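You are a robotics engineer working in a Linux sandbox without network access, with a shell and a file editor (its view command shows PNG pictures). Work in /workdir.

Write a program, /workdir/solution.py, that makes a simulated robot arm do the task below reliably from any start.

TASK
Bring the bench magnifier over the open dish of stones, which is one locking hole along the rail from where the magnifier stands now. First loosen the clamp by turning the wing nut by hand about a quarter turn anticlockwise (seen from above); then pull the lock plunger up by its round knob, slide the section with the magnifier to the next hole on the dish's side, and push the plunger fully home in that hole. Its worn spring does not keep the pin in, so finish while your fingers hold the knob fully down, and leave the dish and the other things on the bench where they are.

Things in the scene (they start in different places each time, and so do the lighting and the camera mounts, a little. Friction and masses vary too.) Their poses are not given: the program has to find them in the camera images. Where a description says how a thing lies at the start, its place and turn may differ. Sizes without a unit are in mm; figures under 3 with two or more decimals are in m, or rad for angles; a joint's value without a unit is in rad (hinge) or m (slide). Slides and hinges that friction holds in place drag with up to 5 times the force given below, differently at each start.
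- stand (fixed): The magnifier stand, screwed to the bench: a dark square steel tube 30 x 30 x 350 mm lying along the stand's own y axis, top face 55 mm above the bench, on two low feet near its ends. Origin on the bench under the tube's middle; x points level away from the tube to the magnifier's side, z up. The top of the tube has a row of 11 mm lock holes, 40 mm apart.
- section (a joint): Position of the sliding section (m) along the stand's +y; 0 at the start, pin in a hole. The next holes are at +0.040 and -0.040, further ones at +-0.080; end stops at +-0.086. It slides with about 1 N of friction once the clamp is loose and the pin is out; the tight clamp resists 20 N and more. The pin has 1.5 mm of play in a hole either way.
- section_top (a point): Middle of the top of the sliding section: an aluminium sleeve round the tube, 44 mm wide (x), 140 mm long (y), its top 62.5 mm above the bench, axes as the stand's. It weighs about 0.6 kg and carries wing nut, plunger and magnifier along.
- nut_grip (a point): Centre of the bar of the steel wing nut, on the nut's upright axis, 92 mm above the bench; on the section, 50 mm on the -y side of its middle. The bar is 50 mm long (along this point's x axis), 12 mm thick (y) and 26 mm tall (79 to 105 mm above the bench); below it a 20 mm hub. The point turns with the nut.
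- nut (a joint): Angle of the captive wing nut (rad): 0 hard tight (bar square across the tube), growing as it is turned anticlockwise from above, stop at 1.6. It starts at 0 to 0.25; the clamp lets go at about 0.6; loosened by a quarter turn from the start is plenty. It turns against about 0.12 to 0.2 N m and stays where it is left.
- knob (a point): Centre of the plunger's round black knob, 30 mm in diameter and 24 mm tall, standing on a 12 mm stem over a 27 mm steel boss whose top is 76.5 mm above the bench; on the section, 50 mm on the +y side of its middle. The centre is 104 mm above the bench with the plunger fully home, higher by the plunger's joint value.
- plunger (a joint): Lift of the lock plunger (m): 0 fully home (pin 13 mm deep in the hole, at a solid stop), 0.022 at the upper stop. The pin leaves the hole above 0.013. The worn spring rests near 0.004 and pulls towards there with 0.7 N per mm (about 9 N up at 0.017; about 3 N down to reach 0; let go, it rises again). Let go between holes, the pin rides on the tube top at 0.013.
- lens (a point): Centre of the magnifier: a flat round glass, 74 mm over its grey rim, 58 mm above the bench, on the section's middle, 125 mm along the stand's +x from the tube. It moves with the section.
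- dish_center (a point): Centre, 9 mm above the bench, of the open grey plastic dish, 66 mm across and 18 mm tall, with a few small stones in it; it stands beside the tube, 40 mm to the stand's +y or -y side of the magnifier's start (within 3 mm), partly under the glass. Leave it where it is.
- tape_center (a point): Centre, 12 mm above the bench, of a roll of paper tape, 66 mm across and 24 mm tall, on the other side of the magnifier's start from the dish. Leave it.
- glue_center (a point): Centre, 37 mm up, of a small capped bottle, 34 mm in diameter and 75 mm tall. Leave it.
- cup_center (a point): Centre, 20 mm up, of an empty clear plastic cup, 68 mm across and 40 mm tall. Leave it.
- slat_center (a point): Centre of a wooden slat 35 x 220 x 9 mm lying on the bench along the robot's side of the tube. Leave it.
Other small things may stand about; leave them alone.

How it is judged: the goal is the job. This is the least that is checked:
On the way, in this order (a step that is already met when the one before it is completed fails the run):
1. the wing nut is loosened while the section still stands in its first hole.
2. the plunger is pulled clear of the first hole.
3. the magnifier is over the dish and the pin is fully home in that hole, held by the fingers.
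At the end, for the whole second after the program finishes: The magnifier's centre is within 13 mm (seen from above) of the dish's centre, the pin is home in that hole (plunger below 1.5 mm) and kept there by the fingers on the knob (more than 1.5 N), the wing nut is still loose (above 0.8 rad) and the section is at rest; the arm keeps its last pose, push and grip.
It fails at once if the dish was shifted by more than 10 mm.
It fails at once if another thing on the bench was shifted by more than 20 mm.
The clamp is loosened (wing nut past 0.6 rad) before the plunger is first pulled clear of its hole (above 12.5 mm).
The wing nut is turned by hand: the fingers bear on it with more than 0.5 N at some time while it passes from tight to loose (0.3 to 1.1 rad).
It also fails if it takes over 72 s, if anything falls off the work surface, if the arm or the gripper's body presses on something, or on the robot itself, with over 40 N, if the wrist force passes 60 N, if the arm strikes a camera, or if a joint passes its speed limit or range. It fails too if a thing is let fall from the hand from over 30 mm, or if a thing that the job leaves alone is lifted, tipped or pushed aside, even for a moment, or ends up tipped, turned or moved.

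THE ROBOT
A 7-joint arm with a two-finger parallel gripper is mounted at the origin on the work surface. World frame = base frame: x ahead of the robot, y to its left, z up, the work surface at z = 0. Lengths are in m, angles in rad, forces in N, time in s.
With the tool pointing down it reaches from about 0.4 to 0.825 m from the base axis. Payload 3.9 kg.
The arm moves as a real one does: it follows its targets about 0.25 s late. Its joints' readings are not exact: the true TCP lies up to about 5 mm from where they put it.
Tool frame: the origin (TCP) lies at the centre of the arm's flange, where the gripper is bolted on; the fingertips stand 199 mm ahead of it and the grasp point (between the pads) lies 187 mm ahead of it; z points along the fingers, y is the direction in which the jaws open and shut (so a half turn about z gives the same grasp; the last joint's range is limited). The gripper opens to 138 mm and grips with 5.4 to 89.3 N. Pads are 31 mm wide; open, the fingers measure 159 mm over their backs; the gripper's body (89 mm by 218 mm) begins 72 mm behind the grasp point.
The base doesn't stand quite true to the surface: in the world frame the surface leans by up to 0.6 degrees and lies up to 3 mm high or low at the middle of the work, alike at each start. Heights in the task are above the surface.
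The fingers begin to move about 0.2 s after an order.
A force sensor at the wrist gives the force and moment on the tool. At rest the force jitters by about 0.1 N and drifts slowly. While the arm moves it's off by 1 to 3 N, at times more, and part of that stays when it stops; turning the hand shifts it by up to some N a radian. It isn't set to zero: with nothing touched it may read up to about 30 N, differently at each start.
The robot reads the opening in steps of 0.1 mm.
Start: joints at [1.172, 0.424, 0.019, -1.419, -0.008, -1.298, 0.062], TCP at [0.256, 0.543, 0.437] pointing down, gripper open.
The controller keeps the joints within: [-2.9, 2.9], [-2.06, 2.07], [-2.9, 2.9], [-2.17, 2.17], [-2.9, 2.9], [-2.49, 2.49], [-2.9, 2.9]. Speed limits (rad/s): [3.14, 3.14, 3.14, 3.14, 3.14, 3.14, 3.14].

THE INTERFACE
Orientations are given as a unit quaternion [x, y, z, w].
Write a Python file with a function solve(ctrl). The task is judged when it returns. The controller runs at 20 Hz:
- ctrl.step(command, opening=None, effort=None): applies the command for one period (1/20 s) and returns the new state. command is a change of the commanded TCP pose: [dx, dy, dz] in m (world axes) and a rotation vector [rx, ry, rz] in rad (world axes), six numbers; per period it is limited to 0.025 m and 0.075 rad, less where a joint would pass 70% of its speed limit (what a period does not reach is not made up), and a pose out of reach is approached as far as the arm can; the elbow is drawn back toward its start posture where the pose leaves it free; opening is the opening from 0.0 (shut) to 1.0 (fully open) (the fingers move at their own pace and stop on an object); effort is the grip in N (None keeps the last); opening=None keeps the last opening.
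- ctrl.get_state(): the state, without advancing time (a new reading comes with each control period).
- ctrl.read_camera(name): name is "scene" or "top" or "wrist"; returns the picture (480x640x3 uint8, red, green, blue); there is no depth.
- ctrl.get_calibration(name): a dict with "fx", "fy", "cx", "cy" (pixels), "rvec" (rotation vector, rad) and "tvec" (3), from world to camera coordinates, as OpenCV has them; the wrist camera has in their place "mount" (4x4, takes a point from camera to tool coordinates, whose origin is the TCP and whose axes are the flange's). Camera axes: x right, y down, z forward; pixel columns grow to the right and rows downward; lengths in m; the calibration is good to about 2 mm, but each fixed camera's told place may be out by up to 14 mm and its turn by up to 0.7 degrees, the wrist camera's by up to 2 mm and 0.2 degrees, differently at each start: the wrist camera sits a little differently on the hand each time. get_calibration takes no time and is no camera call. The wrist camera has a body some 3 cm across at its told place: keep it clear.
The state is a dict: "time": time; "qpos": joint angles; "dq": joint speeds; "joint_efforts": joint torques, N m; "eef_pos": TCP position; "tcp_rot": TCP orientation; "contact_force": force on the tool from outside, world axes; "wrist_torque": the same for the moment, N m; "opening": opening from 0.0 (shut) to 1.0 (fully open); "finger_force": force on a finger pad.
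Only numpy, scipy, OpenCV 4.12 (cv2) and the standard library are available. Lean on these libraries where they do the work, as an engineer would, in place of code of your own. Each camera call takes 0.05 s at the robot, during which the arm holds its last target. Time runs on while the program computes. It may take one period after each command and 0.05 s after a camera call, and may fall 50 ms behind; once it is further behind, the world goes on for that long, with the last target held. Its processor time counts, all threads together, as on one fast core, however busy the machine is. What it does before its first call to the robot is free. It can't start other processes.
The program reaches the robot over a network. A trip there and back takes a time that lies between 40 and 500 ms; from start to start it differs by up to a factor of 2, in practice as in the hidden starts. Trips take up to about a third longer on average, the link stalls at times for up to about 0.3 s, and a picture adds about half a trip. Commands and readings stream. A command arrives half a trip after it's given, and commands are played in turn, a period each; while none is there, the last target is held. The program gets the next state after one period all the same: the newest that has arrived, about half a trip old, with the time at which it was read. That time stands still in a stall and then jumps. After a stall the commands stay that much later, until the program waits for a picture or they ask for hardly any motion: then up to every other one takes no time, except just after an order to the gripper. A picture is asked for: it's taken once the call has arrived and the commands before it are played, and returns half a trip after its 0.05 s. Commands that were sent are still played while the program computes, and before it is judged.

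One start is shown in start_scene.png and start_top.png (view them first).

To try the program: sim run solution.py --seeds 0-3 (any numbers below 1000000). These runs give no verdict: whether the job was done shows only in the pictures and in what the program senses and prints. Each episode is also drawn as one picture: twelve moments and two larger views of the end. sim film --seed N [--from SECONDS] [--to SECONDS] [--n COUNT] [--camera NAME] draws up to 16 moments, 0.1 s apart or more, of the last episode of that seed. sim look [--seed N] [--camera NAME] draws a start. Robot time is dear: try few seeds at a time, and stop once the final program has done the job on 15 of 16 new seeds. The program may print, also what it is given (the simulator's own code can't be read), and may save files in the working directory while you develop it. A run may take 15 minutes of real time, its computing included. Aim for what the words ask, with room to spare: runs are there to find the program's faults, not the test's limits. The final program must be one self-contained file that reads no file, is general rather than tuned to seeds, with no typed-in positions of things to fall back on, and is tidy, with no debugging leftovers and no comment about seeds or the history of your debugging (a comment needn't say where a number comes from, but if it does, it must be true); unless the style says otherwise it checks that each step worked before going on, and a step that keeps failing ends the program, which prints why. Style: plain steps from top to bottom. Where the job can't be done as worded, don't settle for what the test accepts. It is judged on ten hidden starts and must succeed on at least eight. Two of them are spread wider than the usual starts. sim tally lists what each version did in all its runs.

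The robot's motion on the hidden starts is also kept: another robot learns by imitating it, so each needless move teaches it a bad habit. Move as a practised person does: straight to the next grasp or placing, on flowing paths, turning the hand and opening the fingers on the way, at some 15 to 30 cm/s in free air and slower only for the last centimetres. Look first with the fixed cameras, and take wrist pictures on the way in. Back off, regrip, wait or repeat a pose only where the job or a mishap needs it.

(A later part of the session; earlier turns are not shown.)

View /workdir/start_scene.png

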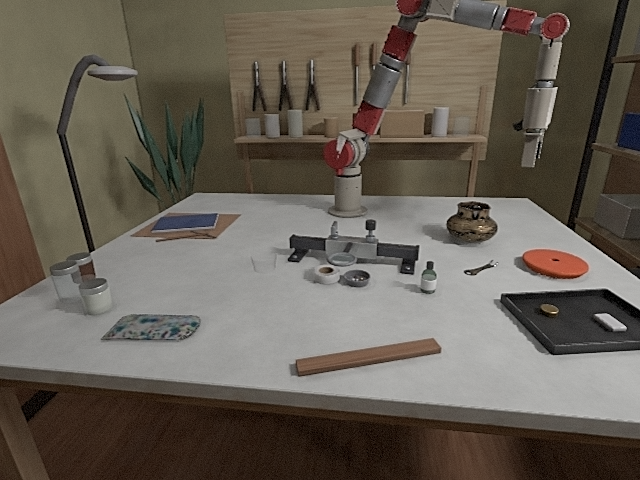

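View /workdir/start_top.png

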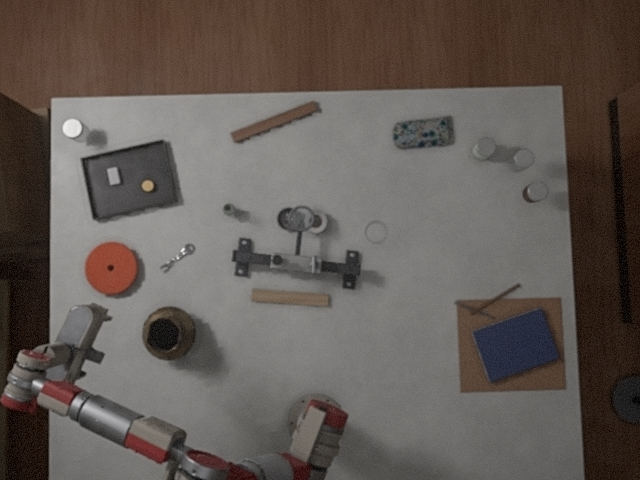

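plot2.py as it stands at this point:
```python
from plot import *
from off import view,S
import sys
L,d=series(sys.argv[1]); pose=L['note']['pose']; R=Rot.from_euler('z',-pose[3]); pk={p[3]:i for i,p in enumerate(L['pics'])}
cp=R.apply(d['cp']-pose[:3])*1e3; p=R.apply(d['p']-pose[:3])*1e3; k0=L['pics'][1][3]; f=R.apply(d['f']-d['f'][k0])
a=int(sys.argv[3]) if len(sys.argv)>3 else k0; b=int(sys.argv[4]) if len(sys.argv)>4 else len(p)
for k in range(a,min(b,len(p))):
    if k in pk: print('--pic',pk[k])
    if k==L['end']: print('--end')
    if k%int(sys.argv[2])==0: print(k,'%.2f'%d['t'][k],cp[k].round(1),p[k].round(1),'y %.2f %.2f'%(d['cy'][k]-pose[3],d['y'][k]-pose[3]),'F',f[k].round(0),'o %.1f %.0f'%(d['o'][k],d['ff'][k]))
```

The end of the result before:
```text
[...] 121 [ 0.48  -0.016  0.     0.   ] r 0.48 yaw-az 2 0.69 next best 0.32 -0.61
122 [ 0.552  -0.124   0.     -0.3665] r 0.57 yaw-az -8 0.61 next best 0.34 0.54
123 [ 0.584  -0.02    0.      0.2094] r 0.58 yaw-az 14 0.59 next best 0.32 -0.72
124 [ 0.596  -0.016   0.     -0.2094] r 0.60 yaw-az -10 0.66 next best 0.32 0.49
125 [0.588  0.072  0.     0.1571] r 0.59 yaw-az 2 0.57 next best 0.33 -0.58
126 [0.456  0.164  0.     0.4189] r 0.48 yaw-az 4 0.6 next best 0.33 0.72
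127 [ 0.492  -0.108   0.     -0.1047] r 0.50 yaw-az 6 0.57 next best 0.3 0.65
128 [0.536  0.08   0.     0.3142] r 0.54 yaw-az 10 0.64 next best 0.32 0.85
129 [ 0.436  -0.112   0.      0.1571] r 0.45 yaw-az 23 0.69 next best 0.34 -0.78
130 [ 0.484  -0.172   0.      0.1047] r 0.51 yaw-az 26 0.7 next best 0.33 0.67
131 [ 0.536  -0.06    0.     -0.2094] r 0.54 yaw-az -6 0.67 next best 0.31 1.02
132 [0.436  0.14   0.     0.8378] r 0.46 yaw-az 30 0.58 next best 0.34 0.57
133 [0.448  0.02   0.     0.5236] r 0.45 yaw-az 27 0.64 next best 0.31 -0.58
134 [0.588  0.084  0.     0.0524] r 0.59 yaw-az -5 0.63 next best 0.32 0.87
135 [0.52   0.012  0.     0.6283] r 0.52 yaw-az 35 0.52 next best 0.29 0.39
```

```bash
cd /workdir; python3 plot2.py r17772668 3 190; python3 plot2.py r17751781 3 185 300;  python3 plot2.py r17758106 3 200 330
```

View /workdir/pics/film_25_0.png

```text
192 10.48 [  1.   49.6 118.4] [  1.4  49.4 106.5] y 1.57 1.57 F [ 1.  1. -0.] o 29.6 35
195 10.65 [  1.5  49.4 123.1] [  1.4  49.4 107.4] y 1.57 1.57 F [ 2.  1. -1.] o 29.6 35
198 10.82 [  1.5  49.4 123.3] [  1.4  49.4 109.5] y 1.57 1.57 F [ 3.  1. -3.] o 29.6 35
201 10.97 [  1.5  49.4 123.3] [  1.4  49.4 113.3] y 1.57 1.57 F [ 3.  1. -5.] o 29.6 35
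204 11.10 [  1.5  49.4 123.3] [  1.4  49.4 116.5] y 1.57 1.57 F [ 3.  2. -7.] o 29.6 35
207 11.27 [  1.5  53.  123.2] [  1.4  49.4 118.1] y 1.57 1.57 F [ 4.  2. -8.] o 29.6 35
210 11.42 [  1.5  60.3 122.6] [  1.4  49.4 118.6] y 1.57 1.57 F [ 4.  2. -9.] o 29.6 35
213 11.54 [  1.5  67.4 120.9] [  1.4  49.4 118.9] y 1.57 1.57 F [ 4.  2. -9.] o 29.6 35
216 11.73 [  1.5  73.9 117.7] [  1.4  49.4 119.7] y 1.57 1.57 F [  3.   1. -10.] o 29.6 35
219 11.88 [  1.5  78.6 112.7] [  1.4  51.7 121. ] y 1.57 1.57 F [  2.  -2. -10.] o 29.6 35
222 12.03 [  1.5  79.4 111.1] [  1.4  60.  122.2] y 1.57 1.57 F [  3.  -1. -10.] o 29.6 35
225 12.18 [  1.5  80.9 110.5] [  1.4  69.7 119.8] y 1.57 1.57 F [ 3. -1. -9.] o 29.6 35
228 12.22 [  1.5  82.4 109.9] [  1.4  72.4 118.4] y 1.57 1.57 F [ 2. -1. -8.] o 29.6 35
231 12.47 [  1.5  83.9 109.5] [  1.5  80.5 114.1] y 1.57 1.57 F [-0. -1.  4.] o 29.6 35
234 12.62 [  1.5  85.4 109.6] [  1.5  80.7 113.9] y 1.57 1.57 F [-1. -1. 10.] o 29.6 35
237 12.73 [  1.5  86.9 109.8] [  1.5  80.8 113.9] y 1.57 1.57 F [-1. -1. 11.] o 29.6 35
240 12.93 [  1.5  88.4 110.1] [  1.5  80.9 113.8] y 1.57 1.57 F [-3. -1. 14.] o 29.6 35
243 13.08 [  1.5  89.9 110.5] [  1.5  80.9 113.8] y 1.57 1.57 F [-3. -2. 14.] o 29.6 35
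246 13.20 [  1.5  91.4 110.9] [  1.5  81.  113.8] y 1.57 1.57 F [-4. -2. 14.] o 29.6 35
249 13.38 [  1.5  92.9 111.3] [  1.5  81.  113.8] y 1.57 1.57 F [-5. -2. 13.] o 29.6 35
252 13.50 [  1.5  94.4 111.7] [  1.5  81.1 113.8] y 1.57 1.57 F [-4. -3. 11.] o 29.6 35
255 13.67 [  1.5  95.9 111.9] [  1.5  81.3 113.8] y 1.57 1.57 F [-4. -5. 10.] o 29.6 35
258 13.82 [  1.5  97.4 112.1] [  1.5  81.7 113.9] y 1.57 1.57 F [-3. -5.  8.] o 29.6 35
261 13.97 [  1.5  98.9 112.1] [  1.5  87.4 112. ] y 1.57 1.57 F [-1. -2. -5.] o 29.6 35
264 14.13 [  1.5 100.4 111.7] [  1.5  92.2 111.8] y 1.57 1.57 F [-1. -2. -3.] o 29.6 35
267 14.28 [  1.5 101.9 111.3] [  1.5  92.2 112.1] y 1.57 1.57 F [-1. -2. -4.] o 29.6 35
270 14.41 [  1.5 103.4 110.9] [  1.5  92.3 112.4] y 1.57 1.57 F [-1. -3. -4.] o 29.6 35
273 14.57 [  1.5 104.9 110.6] [  1.5  93.3 112.6] y 1.57 1.57 F [-1. -7. -0.] o 29.6 35
276 14.59 [  1.5 106.4 110.4] [  1.5  93.4 112.6] y 1.57 1.57 F [-1. -7.  0.] o 29.6 35
279 14.88 [  1.5 107.9 110.2] [  1.5  94.3 112.4] y 1.57 1.57 F [ -2. -13.   5.] o 29.6 35
282 15.02 [  1.5 109.4 110.2] [  1.5  94.5 112.4] y 1.57 1.57 F [ -2. -15.   6.] o 29.6 35
285 15.18 [  1.5 110.9 110.3] [  1.5  94.7 112.3] y 1.57 1.57 F [ -2. -16.   7.] o 29.6 35
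288 15.31 [  1.5 112.4 110.4] [  1.5  94.8 112.3] y 1.57 1.57 F [ -3. -18.   8.] o 29.6 35
291 15.46 [  1.5 113.9 110.6] [  1.5  95.  112.2] y 1.57 1.57 F [ -3. -19.   9.] o 29.6 35
294 15.62 [  1.5 115.4 110.8] [  1.5  95.2 112.2] y 1.57 1.57 F [ -3. -21.   9.] o 29.6 35
297 15.76 [  1.5 116.9 111.1] [  1.5  96.3 113. ] y 1.57 1.57 F [ -5. -20.  14.] o 29.6 35
300 15.93 [  1.5 116.4 111.6] [  1.5 103.7 113.9] y 1.57 1.57 F [-6. -9. 13.] o 29.6 35
303 16.05 [  1.5 114.9 111.9] [  1.6 106.7 113.9] y 1.57 1.57 F [-6. -8. 12.] o 29.6 35
306 16.23 [  1.5 113.4 112.2] [  1.5 110.3 114. ] y 1.57 1.57 F [-5. -7. 12.] o 29.6 35
309 16.37 [  1.5 111.9 112.5] [  1.5 112.5 114. ] y 1.57 1.57 F [-5. -5. 10.] o 29.6 35
312 16.52 [  1.5 110.4 112.7] [  1.5 114.3 114.1] y 1.57 1.57 F [-4. -3.  8.] o 29.6 35
315 16.67 [  1.5 108.9 112.8] [  1.5 115.  114.1] y 1.57 1.57 F [-2. -2.  7.] o 29.6 35
318 16.83 [  1.5 107.4 112.9] [  1.5 115.4 114.1] y 1.57 1.57 F [-2. -1.  7.] o 29.6 35
321 16.98 [  1.5 105.9 113. ] [  1.5 115.6 114.1] y 1.57 1.57 F [-2. -2.  8.] o 29.6 35
324 17.05 [  1.5 104.4 113.1] [  1.5 115.6 114.1] y 1.57 1.57 F [-2. -1.  8.] o 29.6 35
327 17.28 [  1.5 102.9 113.3] [  1.5 115.8 114.1] y 1.57 1.57 F [-2. -1.  9.] o 29.6 35
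330 17.42 [  1.5 101.4 113.5] [  1.5 115.8 114. ] y 1.57 1.57 F [-2. -1. 10.] o 29.6 35
333 17.58 [  1.5  99.9 113.7] [  1.5 115.8 114. ] y 1.57 1.57 F [-3. -1. 11.] o 29.6 35
336 17.73 [  1.5  98.4 114. ] [  1.5 115.8 114. ] y 1.57 1.57 F [-3. -1. 12.] o 29.6 35
339 17.88 [  1.5  96.9 114.3] [  1.5 115.8 114. ] y 1.57 1.57 F [-3. -1. 10.] o 29.6 35
342 18.01 [  1.5  95.4 114.5] [  1.5 115.8 114. ] y 1.57 1.57 F [-3.  1.  8.] o 29.6 35
345 18.18 [  1.5  93.9 114.6] [  1.5 115.8 114.1] y 1.57 1.58 F [-3.  1.  6.] o 29.6 35
348 18.33 [  1.5  93.4 114.7] [  1.5 115.8 114.1] y 1.57 1.58 F [-2.  1.  6.] o 29.6 35
351 18.43 [  1.5  92.9 114.7] [  1.5 114.2 114.2] y 1.57 1.58 F [-1.  8.  4.] o 29.6 35
354 18.63 [  1.5  91.4 114.6] [  1.5 109.9 114.2] y 1.57 1.58 F [-2.  6.  3.] o 29.6 35
357 18.75 [  1.5  89.9 114.6] [  1.5 108.2 114.2] y 1.57 1.58 F [-1.  6.  3.] o 29.6 35
360 18.91 [  1.5  88.4 114.5] [  1.5 106.8 114.2] y 1.57 1.58 F [-2.  6.  3.] o 29.6 35
363 19.07 [  1.5  86.9 114.4] [  1.5 105.2 114.2] y 1.57 1.58 F [-2.  6.  3.] o 29.6 35
366 19.23 [  1.5  85.4 114.3] [  1.5 103.5 114.2] y 1.57 1.58 F [-2.  6.  3.] o 29.6 35
369 19.37 [  1.5  83.9 114.2] [  1.5 102.2 114.2] y 1.57 1.58 F [-2.  6.  4.] o 29.6 35
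372 19.50 [  1.5  82.4 114.2] [  1.5 100.8 114.2] y 1.57 1.58 F [-2.  6.  4.] o 29.6 35
375 19.68 [  1.5  80.9 114.2] [  1.5  98.9 114.1] y 1.57 1.58 F [-2.  6.  5.] o 29.6 35
378 19.79 [  1.5  79.4 114.2] [  1.5  97.8 114.1] y 1.57 1.58 F [-2.  5.  5.] o 29.6 35
381 19.98 [  1.5  77.9 114.2] [  1.5  95.2 113.6] y 1.57 1.58 F [-1.  3. -4.] o 29.6 35
384 20.12 [  1.5  76.4 113.8] [  1.5  88.1 112.5] y 1.57 1.57 F [ 1.  3. -4.] o 29.6 35
387 20.15 [  1.5  74.9 113.4] [  1.5  87.  112.5] y 1.57 1.57 F [ 1.  3. -4.] o 29.6 35
390 20.43 [  1.5  73.4 113.1] [  1.5  82.5 114.2] y 1.57 1.57 F [-2.  6. -0.] o 29.6 35
393 20.57 [  1.5  72.9 112.8] [  1.5  79.3 114.2] y 1.57 1.57 F [-2.  5.  1.] o 29.6 35
396 20.73 [  1.5  74.4 112.7] [  1.5  76.2 114.2] y 1.57 1.57 F [-2.  5.  2.] o 29.6 35
399 20.88 [  1.5  75.9 112.6] [  1.5  74.2 114.1] y 1.57 1.57 F [-2.  5.  3.] o 29.6 35
402 21.03 [  1.5  77.4 112.5] [  1.5  73.1 114. ] y 1.57 1.57 F [-2.  5.  4.] o 29.6 35
405 21.18 [  1.5  78.9 112.5] [  1.5  72.9 114. ] y 1.57 1.57 F [-3.  5.  5.] o 29.6 35
408 21.33 [  1.5  80.4 112.5] [  1.5  72.9 114. ] y 1.57 1.57 F [-3.  4.  5.] o 29.6 35
411 21.48 [  1.5  81.9 112.5] [  1.5  72.9 114. ] y 1.57 1.57 F [-2.  1.  4.] o 29.6 35
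414 21.61 [  1.5  83.4 112.4] [  1.5  73.  114. ] y 1.57 1.57 F [-1.  1.  4.] o 29.6 35
417 21.78 [  1.5  84.9 112.5] [  1.5  73.  113.9] y 1.57 1.57 F [-1. -0.  9.] o 29.6 35
420 21.92 [  1.5  86.4 112.7] [  1.5  73.  113.8] y 1.57 1.57 F [-1.  0. 12.] o 29.6 35
423 22.07 [  1.5  87.9 113. ] [  1.5  73.2 113.8] y 1.57 1.57 F [-1. -1. 10.] o 29.6 35
426 22.23 [  1.5  89.4 113.2] [  1.5  73.3 113.8] y 1.57 1.57 F [-1. -1. 10.] o 29.6 35
429 22.38 [  1.5  90.9 113.4] [  1.5  73.3 113.8] y 1.57 1.57 F [-2. -2. 10.] o 29.6 35
432 22.52 [  1.5  92.4 113.6] [  1.5  73.4 113.8] y 1.57 1.57 F [-2. -2.  9.] o 29.6 35
435 22.68 [  1.5  93.9 113.7] [  1.5  73.4 113.9] y 1.57 1.57 F [-2. -2.  7.] o 29.6 35
438 22.83 [  1.5  95.4 113.8] [  1.5  73.4 113.9] y 1.57 1.56 F [-2. -2.  6.] o 29.6 35
441 22.97 [  1.5  95.9 113.9] [  1.5  73.7 113.9] y 1.57 1.56 F [-4. -5.  6.] o 29.6 35
444 23.13 [  1.5  96.9 113.9] [  1.5  77.3 114. ] y 1.57 1.56 F [-4. -6.  6.] o 29.6 35
447 23.28 [  1.5  98.4 114. ] [  1.5  79.8 114. ] y 1.57 1.56 F [-3. -5.  6.] o 29.6 35
450 23.43 [  1.5  99.9 114. ] [  1.5  81.3 114. ] y 1.57 1.56 F [-3. -5.  5.] o 29.6 35
453 23.58 [  1.5 101.4 114. ] [  1.5  86.2 112.9] y 1.57 1.56 F [-1. -2. -3.] o 29.6 35
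456 23.73 [  1.5 102.9 113.7] [  1.5  93.6 113.4] y 1.57 1.57 F [-1. -2. -3.] o 29.6 35
459 23.88 [  1.5 104.4 113.3] [  1.5  95.  114. ] y 1.57 1.57 F [-2. -5. -1.] o 29.6 35
462 24.02 [  1.5 105.9 113.1] [  1.5  98.8 114.3] y 1.57 1.57 F [-0. -3. -0.] o 29.6 35
--end
465 24.18 [  1.5 105.9 113.1] [  1.5 102.3 114.3] y 1.57 1.57 F [-1. -3.  2.] o 29.6 35
468 24.33 [  1.5 105.9 113.1] [  1.5 104.  114.2] y 1.57 1.57 F [-1. -4.  4.] o 29.6 35
471 24.47 [  1.5 105.9 113.1] [  1.5 104.5 114.1] y 1.57 1.57 F [-2. -5.  5.] o 29.6 35
474 24.63 [  1.5 105.9 113.1] [  1.5 104.7 114.1] y 1.57 1.57 F [-2. -5.  7.] o 29.6 35
477 24.74 [  1.5 105.9 113.1] [  1.5 104.7 114.1] y 1.57 1.57 F [-2. -5.  7.] o 29.6 35
480 24.93 [  1.5 105.9 113.1] [  1.5 104.8 114.1] y 1.57 1.57 F [-2. -5.  7.] o 29.6 35
483 25.05 [  1.5 105.9 113.1] [  1.5 104.8 114.1] y 1.57 1.57 F [-2. -5.  7.] o 29.6 35
486 25.19 [  1.5 105.9 113.1] [  1.5 104.8 114.1] y 1.57 1.57 F [-2. -5.  7.] o 29.6 35
489 25.38 [  1.5 105.9 113.1] [  1.5 104.8 114.1] y 1.57 1.57 F [-2. -5.  7.] o 29.6 35
492 25.51 [  1.5 105.9 113.1] [  1.5 104.8 114.1] y 1.57 1.57 F [-2. -5.  8.] o 29.6 35
186 9.94 [  1.   49.7 112.7] [  2.5  49.1 106.7] y 1.57 1.57 F [ 2.  3. -1.] o 29.6 35
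189 10.12 [  1.9  49.4 119.5] [  2.5  49.1 107.1] y 1.57 1.57 F [ 3.  4. -1.] o 29.6 35
192 10.25 [  2.5  49.1 123.8] [  2.5  49.1 108.5] y 1.57 1.57 F [ 2.  4. -2.] o 29.6 35
195 10.41 [  2.6  49.1 124. ] [  2.5  49.1 111.2] y 1.57 1.57 F [ 2.  4. -4.] o 29.6 35
198 10.56 [  2.6  49.1 124. ] [  2.5  49.1 113.6] y 1.57 1.57 F [ 2.  4. -6.] o 29.6 35
201 10.72 [  2.6  49.1 124. ] [  2.5  49.1 115.5] y 1.57 1.57 F [ 3.  4. -7.] o 29.6 35
204 10.87 [  2.6  49.1 124. ] [  2.5  49.1 116.1] y 1.57 1.57 F [ 2.  4. -7.] o 29.6 35
207 10.99 [  2.6  49.1 124. ] [  2.5  49.1 116.4] y 1.57 1.57 F [ 3.  4. -8.] o 29.6 35
210 11.15 [  2.6  49.1 124. ] [  2.5  49.1 116.7] y 1.57 1.57 F [ 2.  4. -8.] o 29.6 35
213 11.31 [  2.6  49.1 124. ] [  2.5  49.1 117. ] y 1.57 1.57 F [ 2.  4. -8.] o 29.6 35
216 11.46 [  2.6  47.6 124. ] [  2.5  49.1 117.2] y 1.57 1.57 F [ 3.  4. -9.] o 29.6 35
219 11.59 [  2.6  40.7 123.5] [  2.5  49.1 117.4] y 1.57 1.57 F [ 2.  4. -9.] o 29.6 35
222 11.75 [  2.6  33.5 122.2] [  2.5  49.1 117.6] y 1.57 1.57 F [ 3.  4. -9.] o 29.6 35
225 11.91 [  2.6  26.7 119.6] [  2.5  49.1 117.7] y 1.57 1.57 F [ 4.  6. -9.] o 29.6 35
228 12.06 [  2.6  21.1 115. ] [  2.6  45.7 118.2] y 1.57 1.57 F [ 1.  7. -9.] o 29.6 35
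231 12.19 [  2.6  19.1 112. ] [  2.5  40.  116.9] y 1.57 1.57 F [ 1.  6. -8.] o 29.6 35
234 12.36 [  2.6  17.6 111.4] [  2.5  33.  113.9] y 1.57 1.57 F [-1.  7. -5.] o 29.6 35
237 12.50 [  2.6  16.1 111.1] [  2.6  30.9 113.4] y 1.57 1.57 F [-3.  9.  5.] o 29.6 35
240 12.66 [  2.6  14.6 111.2] [  2.6  30.5 113.3] y 1.57 1.57 F [-4. 11. 10.] o 29.6 35
243 12.81 [  2.6  13.1 111.4] [  2.6  30.4 113.2] y 1.57 1.57 F [-4. 12. 11.] o 29.6 35
246 12.94 [  2.6  11.6 111.7] [  2.6  28.8 113.2] y 1.57 1.57 F [-4. 11. 12.] o 29.6 35
249 13.12 [  2.6  10.1 111.9] [  2.6  26.3 113.2] y 1.57 1.57 F [-5. 10. 11.] o 29.6 35
252 13.24 [  2.6   8.6 112.2] [  2.6  24.6 113.2] y 1.57 1.57 F [-5. 10. 11.] o 29.6 35
255 13.40 [  2.6   7.1 112.4] [  2.6  22.6 113.2] y 1.57 1.57 F [-5.  9. 10.] o 29.6 35
258 13.56 [  2.6   5.6 112.6] [  2.5  20.8 113.2] y 1.57 1.57 F [-5. 10.  9.] o 29.6 35
261 13.70 [  2.6   4.1 112.8] [  2.6  19.2 113.2] y 1.57 1.57 F [-4.  9.  8.] o 29.6 35
264 13.87 [  2.6   2.6 112.9] [  2.6  17.3 113.2] y 1.57 1.57 F [-5.  9.  8.] o 29.6 35
267 14.01 [  2.6   1.1 113. ] [  2.5  14.8 112.5] y 1.57 1.57 F [-2.  6. -4.] o 29.6 35
270 14.12 [  2.6   0.3 112.6] [  2.5  10.7 111.1] y 1.57 1.57 F [-1.  6. -4.] o 29.6 35
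273 14.31 [  2.6   2.2 109.9] [  2.5   6.7 111.2] y 1.57 1.57 F [-1.  8. -4.] o 29.6 35
276 14.46 [  2.5   4.7 106.5] [  2.5   6.4 111.4] y 1.57 1.57 F [-1.  9. -3.] o 29.6 35
279 14.61 [  2.5   7.2 103.2] [  2.5   6.3 111.3] y 1.57 1.57 F [-3.  9. -0.] o 29.6 35
282 14.75 [ 2.5  9.6 99.8] [  2.5   6.3 110.9] y 1.57 1.57 F [-4.  7.  0.] o 29.6 35
285 14.91 [ 2.5 11.6 97.1] [  2.5   6.4 110.1] y 1.57 1.57 F [-4.  5.  1.] o 29.6 35
288 15.07 [ 2.5 11.7 97. ] [  2.5   7.1 105.2] y 1.57 1.57 F [-4.  4.  3.] o 29.6 35
291 15.21 [ 2.5 11.7 97. ] [  2.5   7.5 101.7] y 1.57 1.57 F [-5.  1. 11.] o 29.6 35
--end
294 15.33 [ 2.5 11.7 97. ] [  2.5   7.6 101.6] y 1.57 1.57 F [-6.  0. 17.] o 29.6 35
297 15.49 [ 2.5 11.7 97. ] [  2.5   7.6 101.6] y 1.57 1.57 F [-7.  0. 19.] o 29.6 35
201 10.97 [  0.  50. 106.] [  0.4  11.6 101.7] y 1.57 1.55 F [-1.  1. -1.] o 64.0 0
204 11.09 [  0.  50. 106.] [ -0.3  30.9 103.7] y 1.57 1.57 F [-1. -0.  1.] o 64.0 0
207 11.12 [  0.  50. 106.] [ -0.6  36.3 104.1] y 1.57 1.57 F [0. 0. 0.] o 64.0 0
210 11.43 [  0.  50. 106.] [ -0.6  51.8 105.9] y 1.57 1.58 F [-1.  1. -0.] o 64.0 0
213 11.57 [  0.  50. 106.] [  0.4  50.  106.1] y 1.57 1.57 F [-0. -0. -0.] o 64.0 0
216 11.72 [  0.  50. 106.] [  0.4  49.6 106.2] y 1.57 1.57 F [-0. -0. -0.] o 64.0 0
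219 11.90 [  0.  50. 106.] [  0.4  49.6 106.2] y 1.57 1.57 F [-1. -0. -0.] o 64.0 0
222 12.02 [  0.  50. 106.] [  0.3  49.6 106.2] y 1.57 1.57 F [-1. -0. -0.] o 63.0 0
225 12.18 [  0.  50. 106.] [  2.4  49.6 106.7] y 1.57 1.57 F [ 7.  1. -1.] o 29.6 35
228 12.35 [  0.3  49.9 108.4] [  2.4  48.7 106.7] y 1.57 1.57 F [ 2.  0. -0.] o 29.6 35
231 12.49 [  1.2  49.8 114.9] [  2.4  48.7 106.6] y 1.57 1.57 F [ 4.  0. -0.] o 29.6 35
234 12.65 [  2.   49.7 121.3] [  2.4  48.6 106.5] y 1.57 1.57 F [ 5.  1. -1.] o 29.6 35
237 12.73 [  2.4  49.6 123.7] [  2.4  48.6 106.6] y 1.57 1.57 F [ 4.  1. -1.] o 29.6 35
240 12.93 [  2.4  49.6 123.7] [  2.4  48.6 107.9] y 1.57 1.57 F [ 5.  1. -1.] o 29.6 35
243 13.08 [  2.4  49.6 123.7] [  2.4  48.6 110. ] y 1.57 1.57 F [ 4.  2. -3.] o 29.6 35
246 13.24 [  2.4  49.6 123.7] [  2.4  48.2 113.6] y 1.57 1.57 F [ 4.  1. -5.] o 29.6 35
249 13.40 [  2.4  49.6 123.7] [  2.4  48.  116. ] y 1.57 1.57 F [ 4.  1. -8.] o 29.6 35
252 13.55 [  2.4  49.6 123.7] [  2.4  47.9 116.7] y 1.57 1.57 F [ 4.  1. -8.] o 29.6 35
255 13.64 [  2.4  48.1 123.7] [  2.4  47.9 116.9] y 1.57 1.57 F [ 4.  1. -8.] o 29.6 35
258 13.84 [  2.4  41.1 123.3] [  2.4  47.9 117.2] y 1.57 1.57 F [ 5.  1. -8.] o 29.6 35
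261 13.98 [  2.4  34.  122. ] [  2.4  47.9 117.3] y 1.57 1.57 F [ 4.  1. -8.] o 29.6 35
264 14.13 [  2.4  27.2 119.3] [  2.4  47.9 117.5] y 1.57 1.57 F [ 5.  1. -8.] o 29.6 35
267 14.27 [  2.4  21.6 114.8] [  2.4  47.2 117.5] y 1.57 1.57 F [ 4.  2. -8.] o 29.6 35
270 14.44 [  2.4  19.6 111.7] [  2.4  45.3 120.2] y 1.57 1.57 F [  1.   1. -10.] o 29.6 35
273 14.60 [  2.4  19.6 111.1] [  2.4  41.3 121.6] y 1.57 1.57 F [  6.   2. -11.] o 29.6 35
276 14.72 [  2.4  18.1 110.5] [  2.4  33.8 119.9] y 1.57 1.57 F [ 3.  1. -9.] o 29.6 35
279 14.87 [  2.4  16.6 109.9] [  2.4  27.3 116.8] y 1.57 1.57 F [ 3.  2. -7.] o 29.6 35
282 15.03 [  2.4  15.1 109.4] [  2.4  22.1 114.2] y 1.57 1.57 F [ 2.  1. -5.] o 29.6 35
285 15.19 [  2.4  13.6 109. ] [  2.4  21.5 113.8] y 1.57 1.57 F [-0.  2.  4.] o 29.6 35
288 15.35 [  2.4  12.1 109.1] [  2.4  21.3 113.6] y 1.57 1.57 F [-2.  4. 10.] o 29.6 35
291 15.48 [  2.4  10.6 109.4] [  2.5  21.2 113.5] y 1.57 1.57 F [-3.  5. 13.] o 29.6 35
294 15.60 [  2.4   9.1 109.8] [  2.5  21.  113.4] y 1.57 1.57 F [-4.  6. 15.] o 29.6 35
297 15.79 [  2.4   7.6 110.3] [  2.5  20.9 113.4] y 1.57 1.57 F [-4.  8. 16.] o 29.6 35
300 15.89 [  2.4   6.1 110.8] [  2.5  20.  113.4] y 1.57 1.57 F [-4.  8. 15.] o 29.6 35
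303 16.09 [  2.4   4.6 111.3] [  2.5  16.9 113.4] y 1.57 1.57 F [-3.  6. 15.] o 29.6 35
306 16.24 [  2.4   3.1 111.4] [  2.4  11.7 111.5] y 1.57 1.57 F [ 3.  2. -4.] o 29.6 35
309 16.38 [  2.4   4.2 109.6] [  2.4   7.4 110.7] y 1.57 1.57 F [ 1.  1. -4.] o 29.6 35
312 16.52 [  2.4   6.3 105.9] [  2.4   6.7 110.7] y 1.57 1.57 F [ 1.  2. -4.] o 29.6 35
315 16.69 [  2.4   8.5 102.2] [  2.4   6.  110.6] y 1.57 1.57 F [-0.  4. -2.] o 29.6 35
318 16.84 [ 2.4 10.6 98.5] [  2.4   5.8 110.6] y 1.57 1.57 F [-1.  5. -1.] o 29.6 35
321 17.00 [ 2.4 11.7 96.7] [  2.4   5.7 110.4] y 1.57 1.57 F [-0.  5. -1.] o 29.6 35
324 17.14 [ 2.4 11.7 96.7] [  2.4   5.8 109.8] y 1.57 1.57 F [-2.  3. -0.] o 29.6 35
327 17.30 [ 2.4 11.7 96.7] [  2.4   6.2 106.1] y 1.57 1.57 F [-2.  1.  1.] o 29.6 35
```

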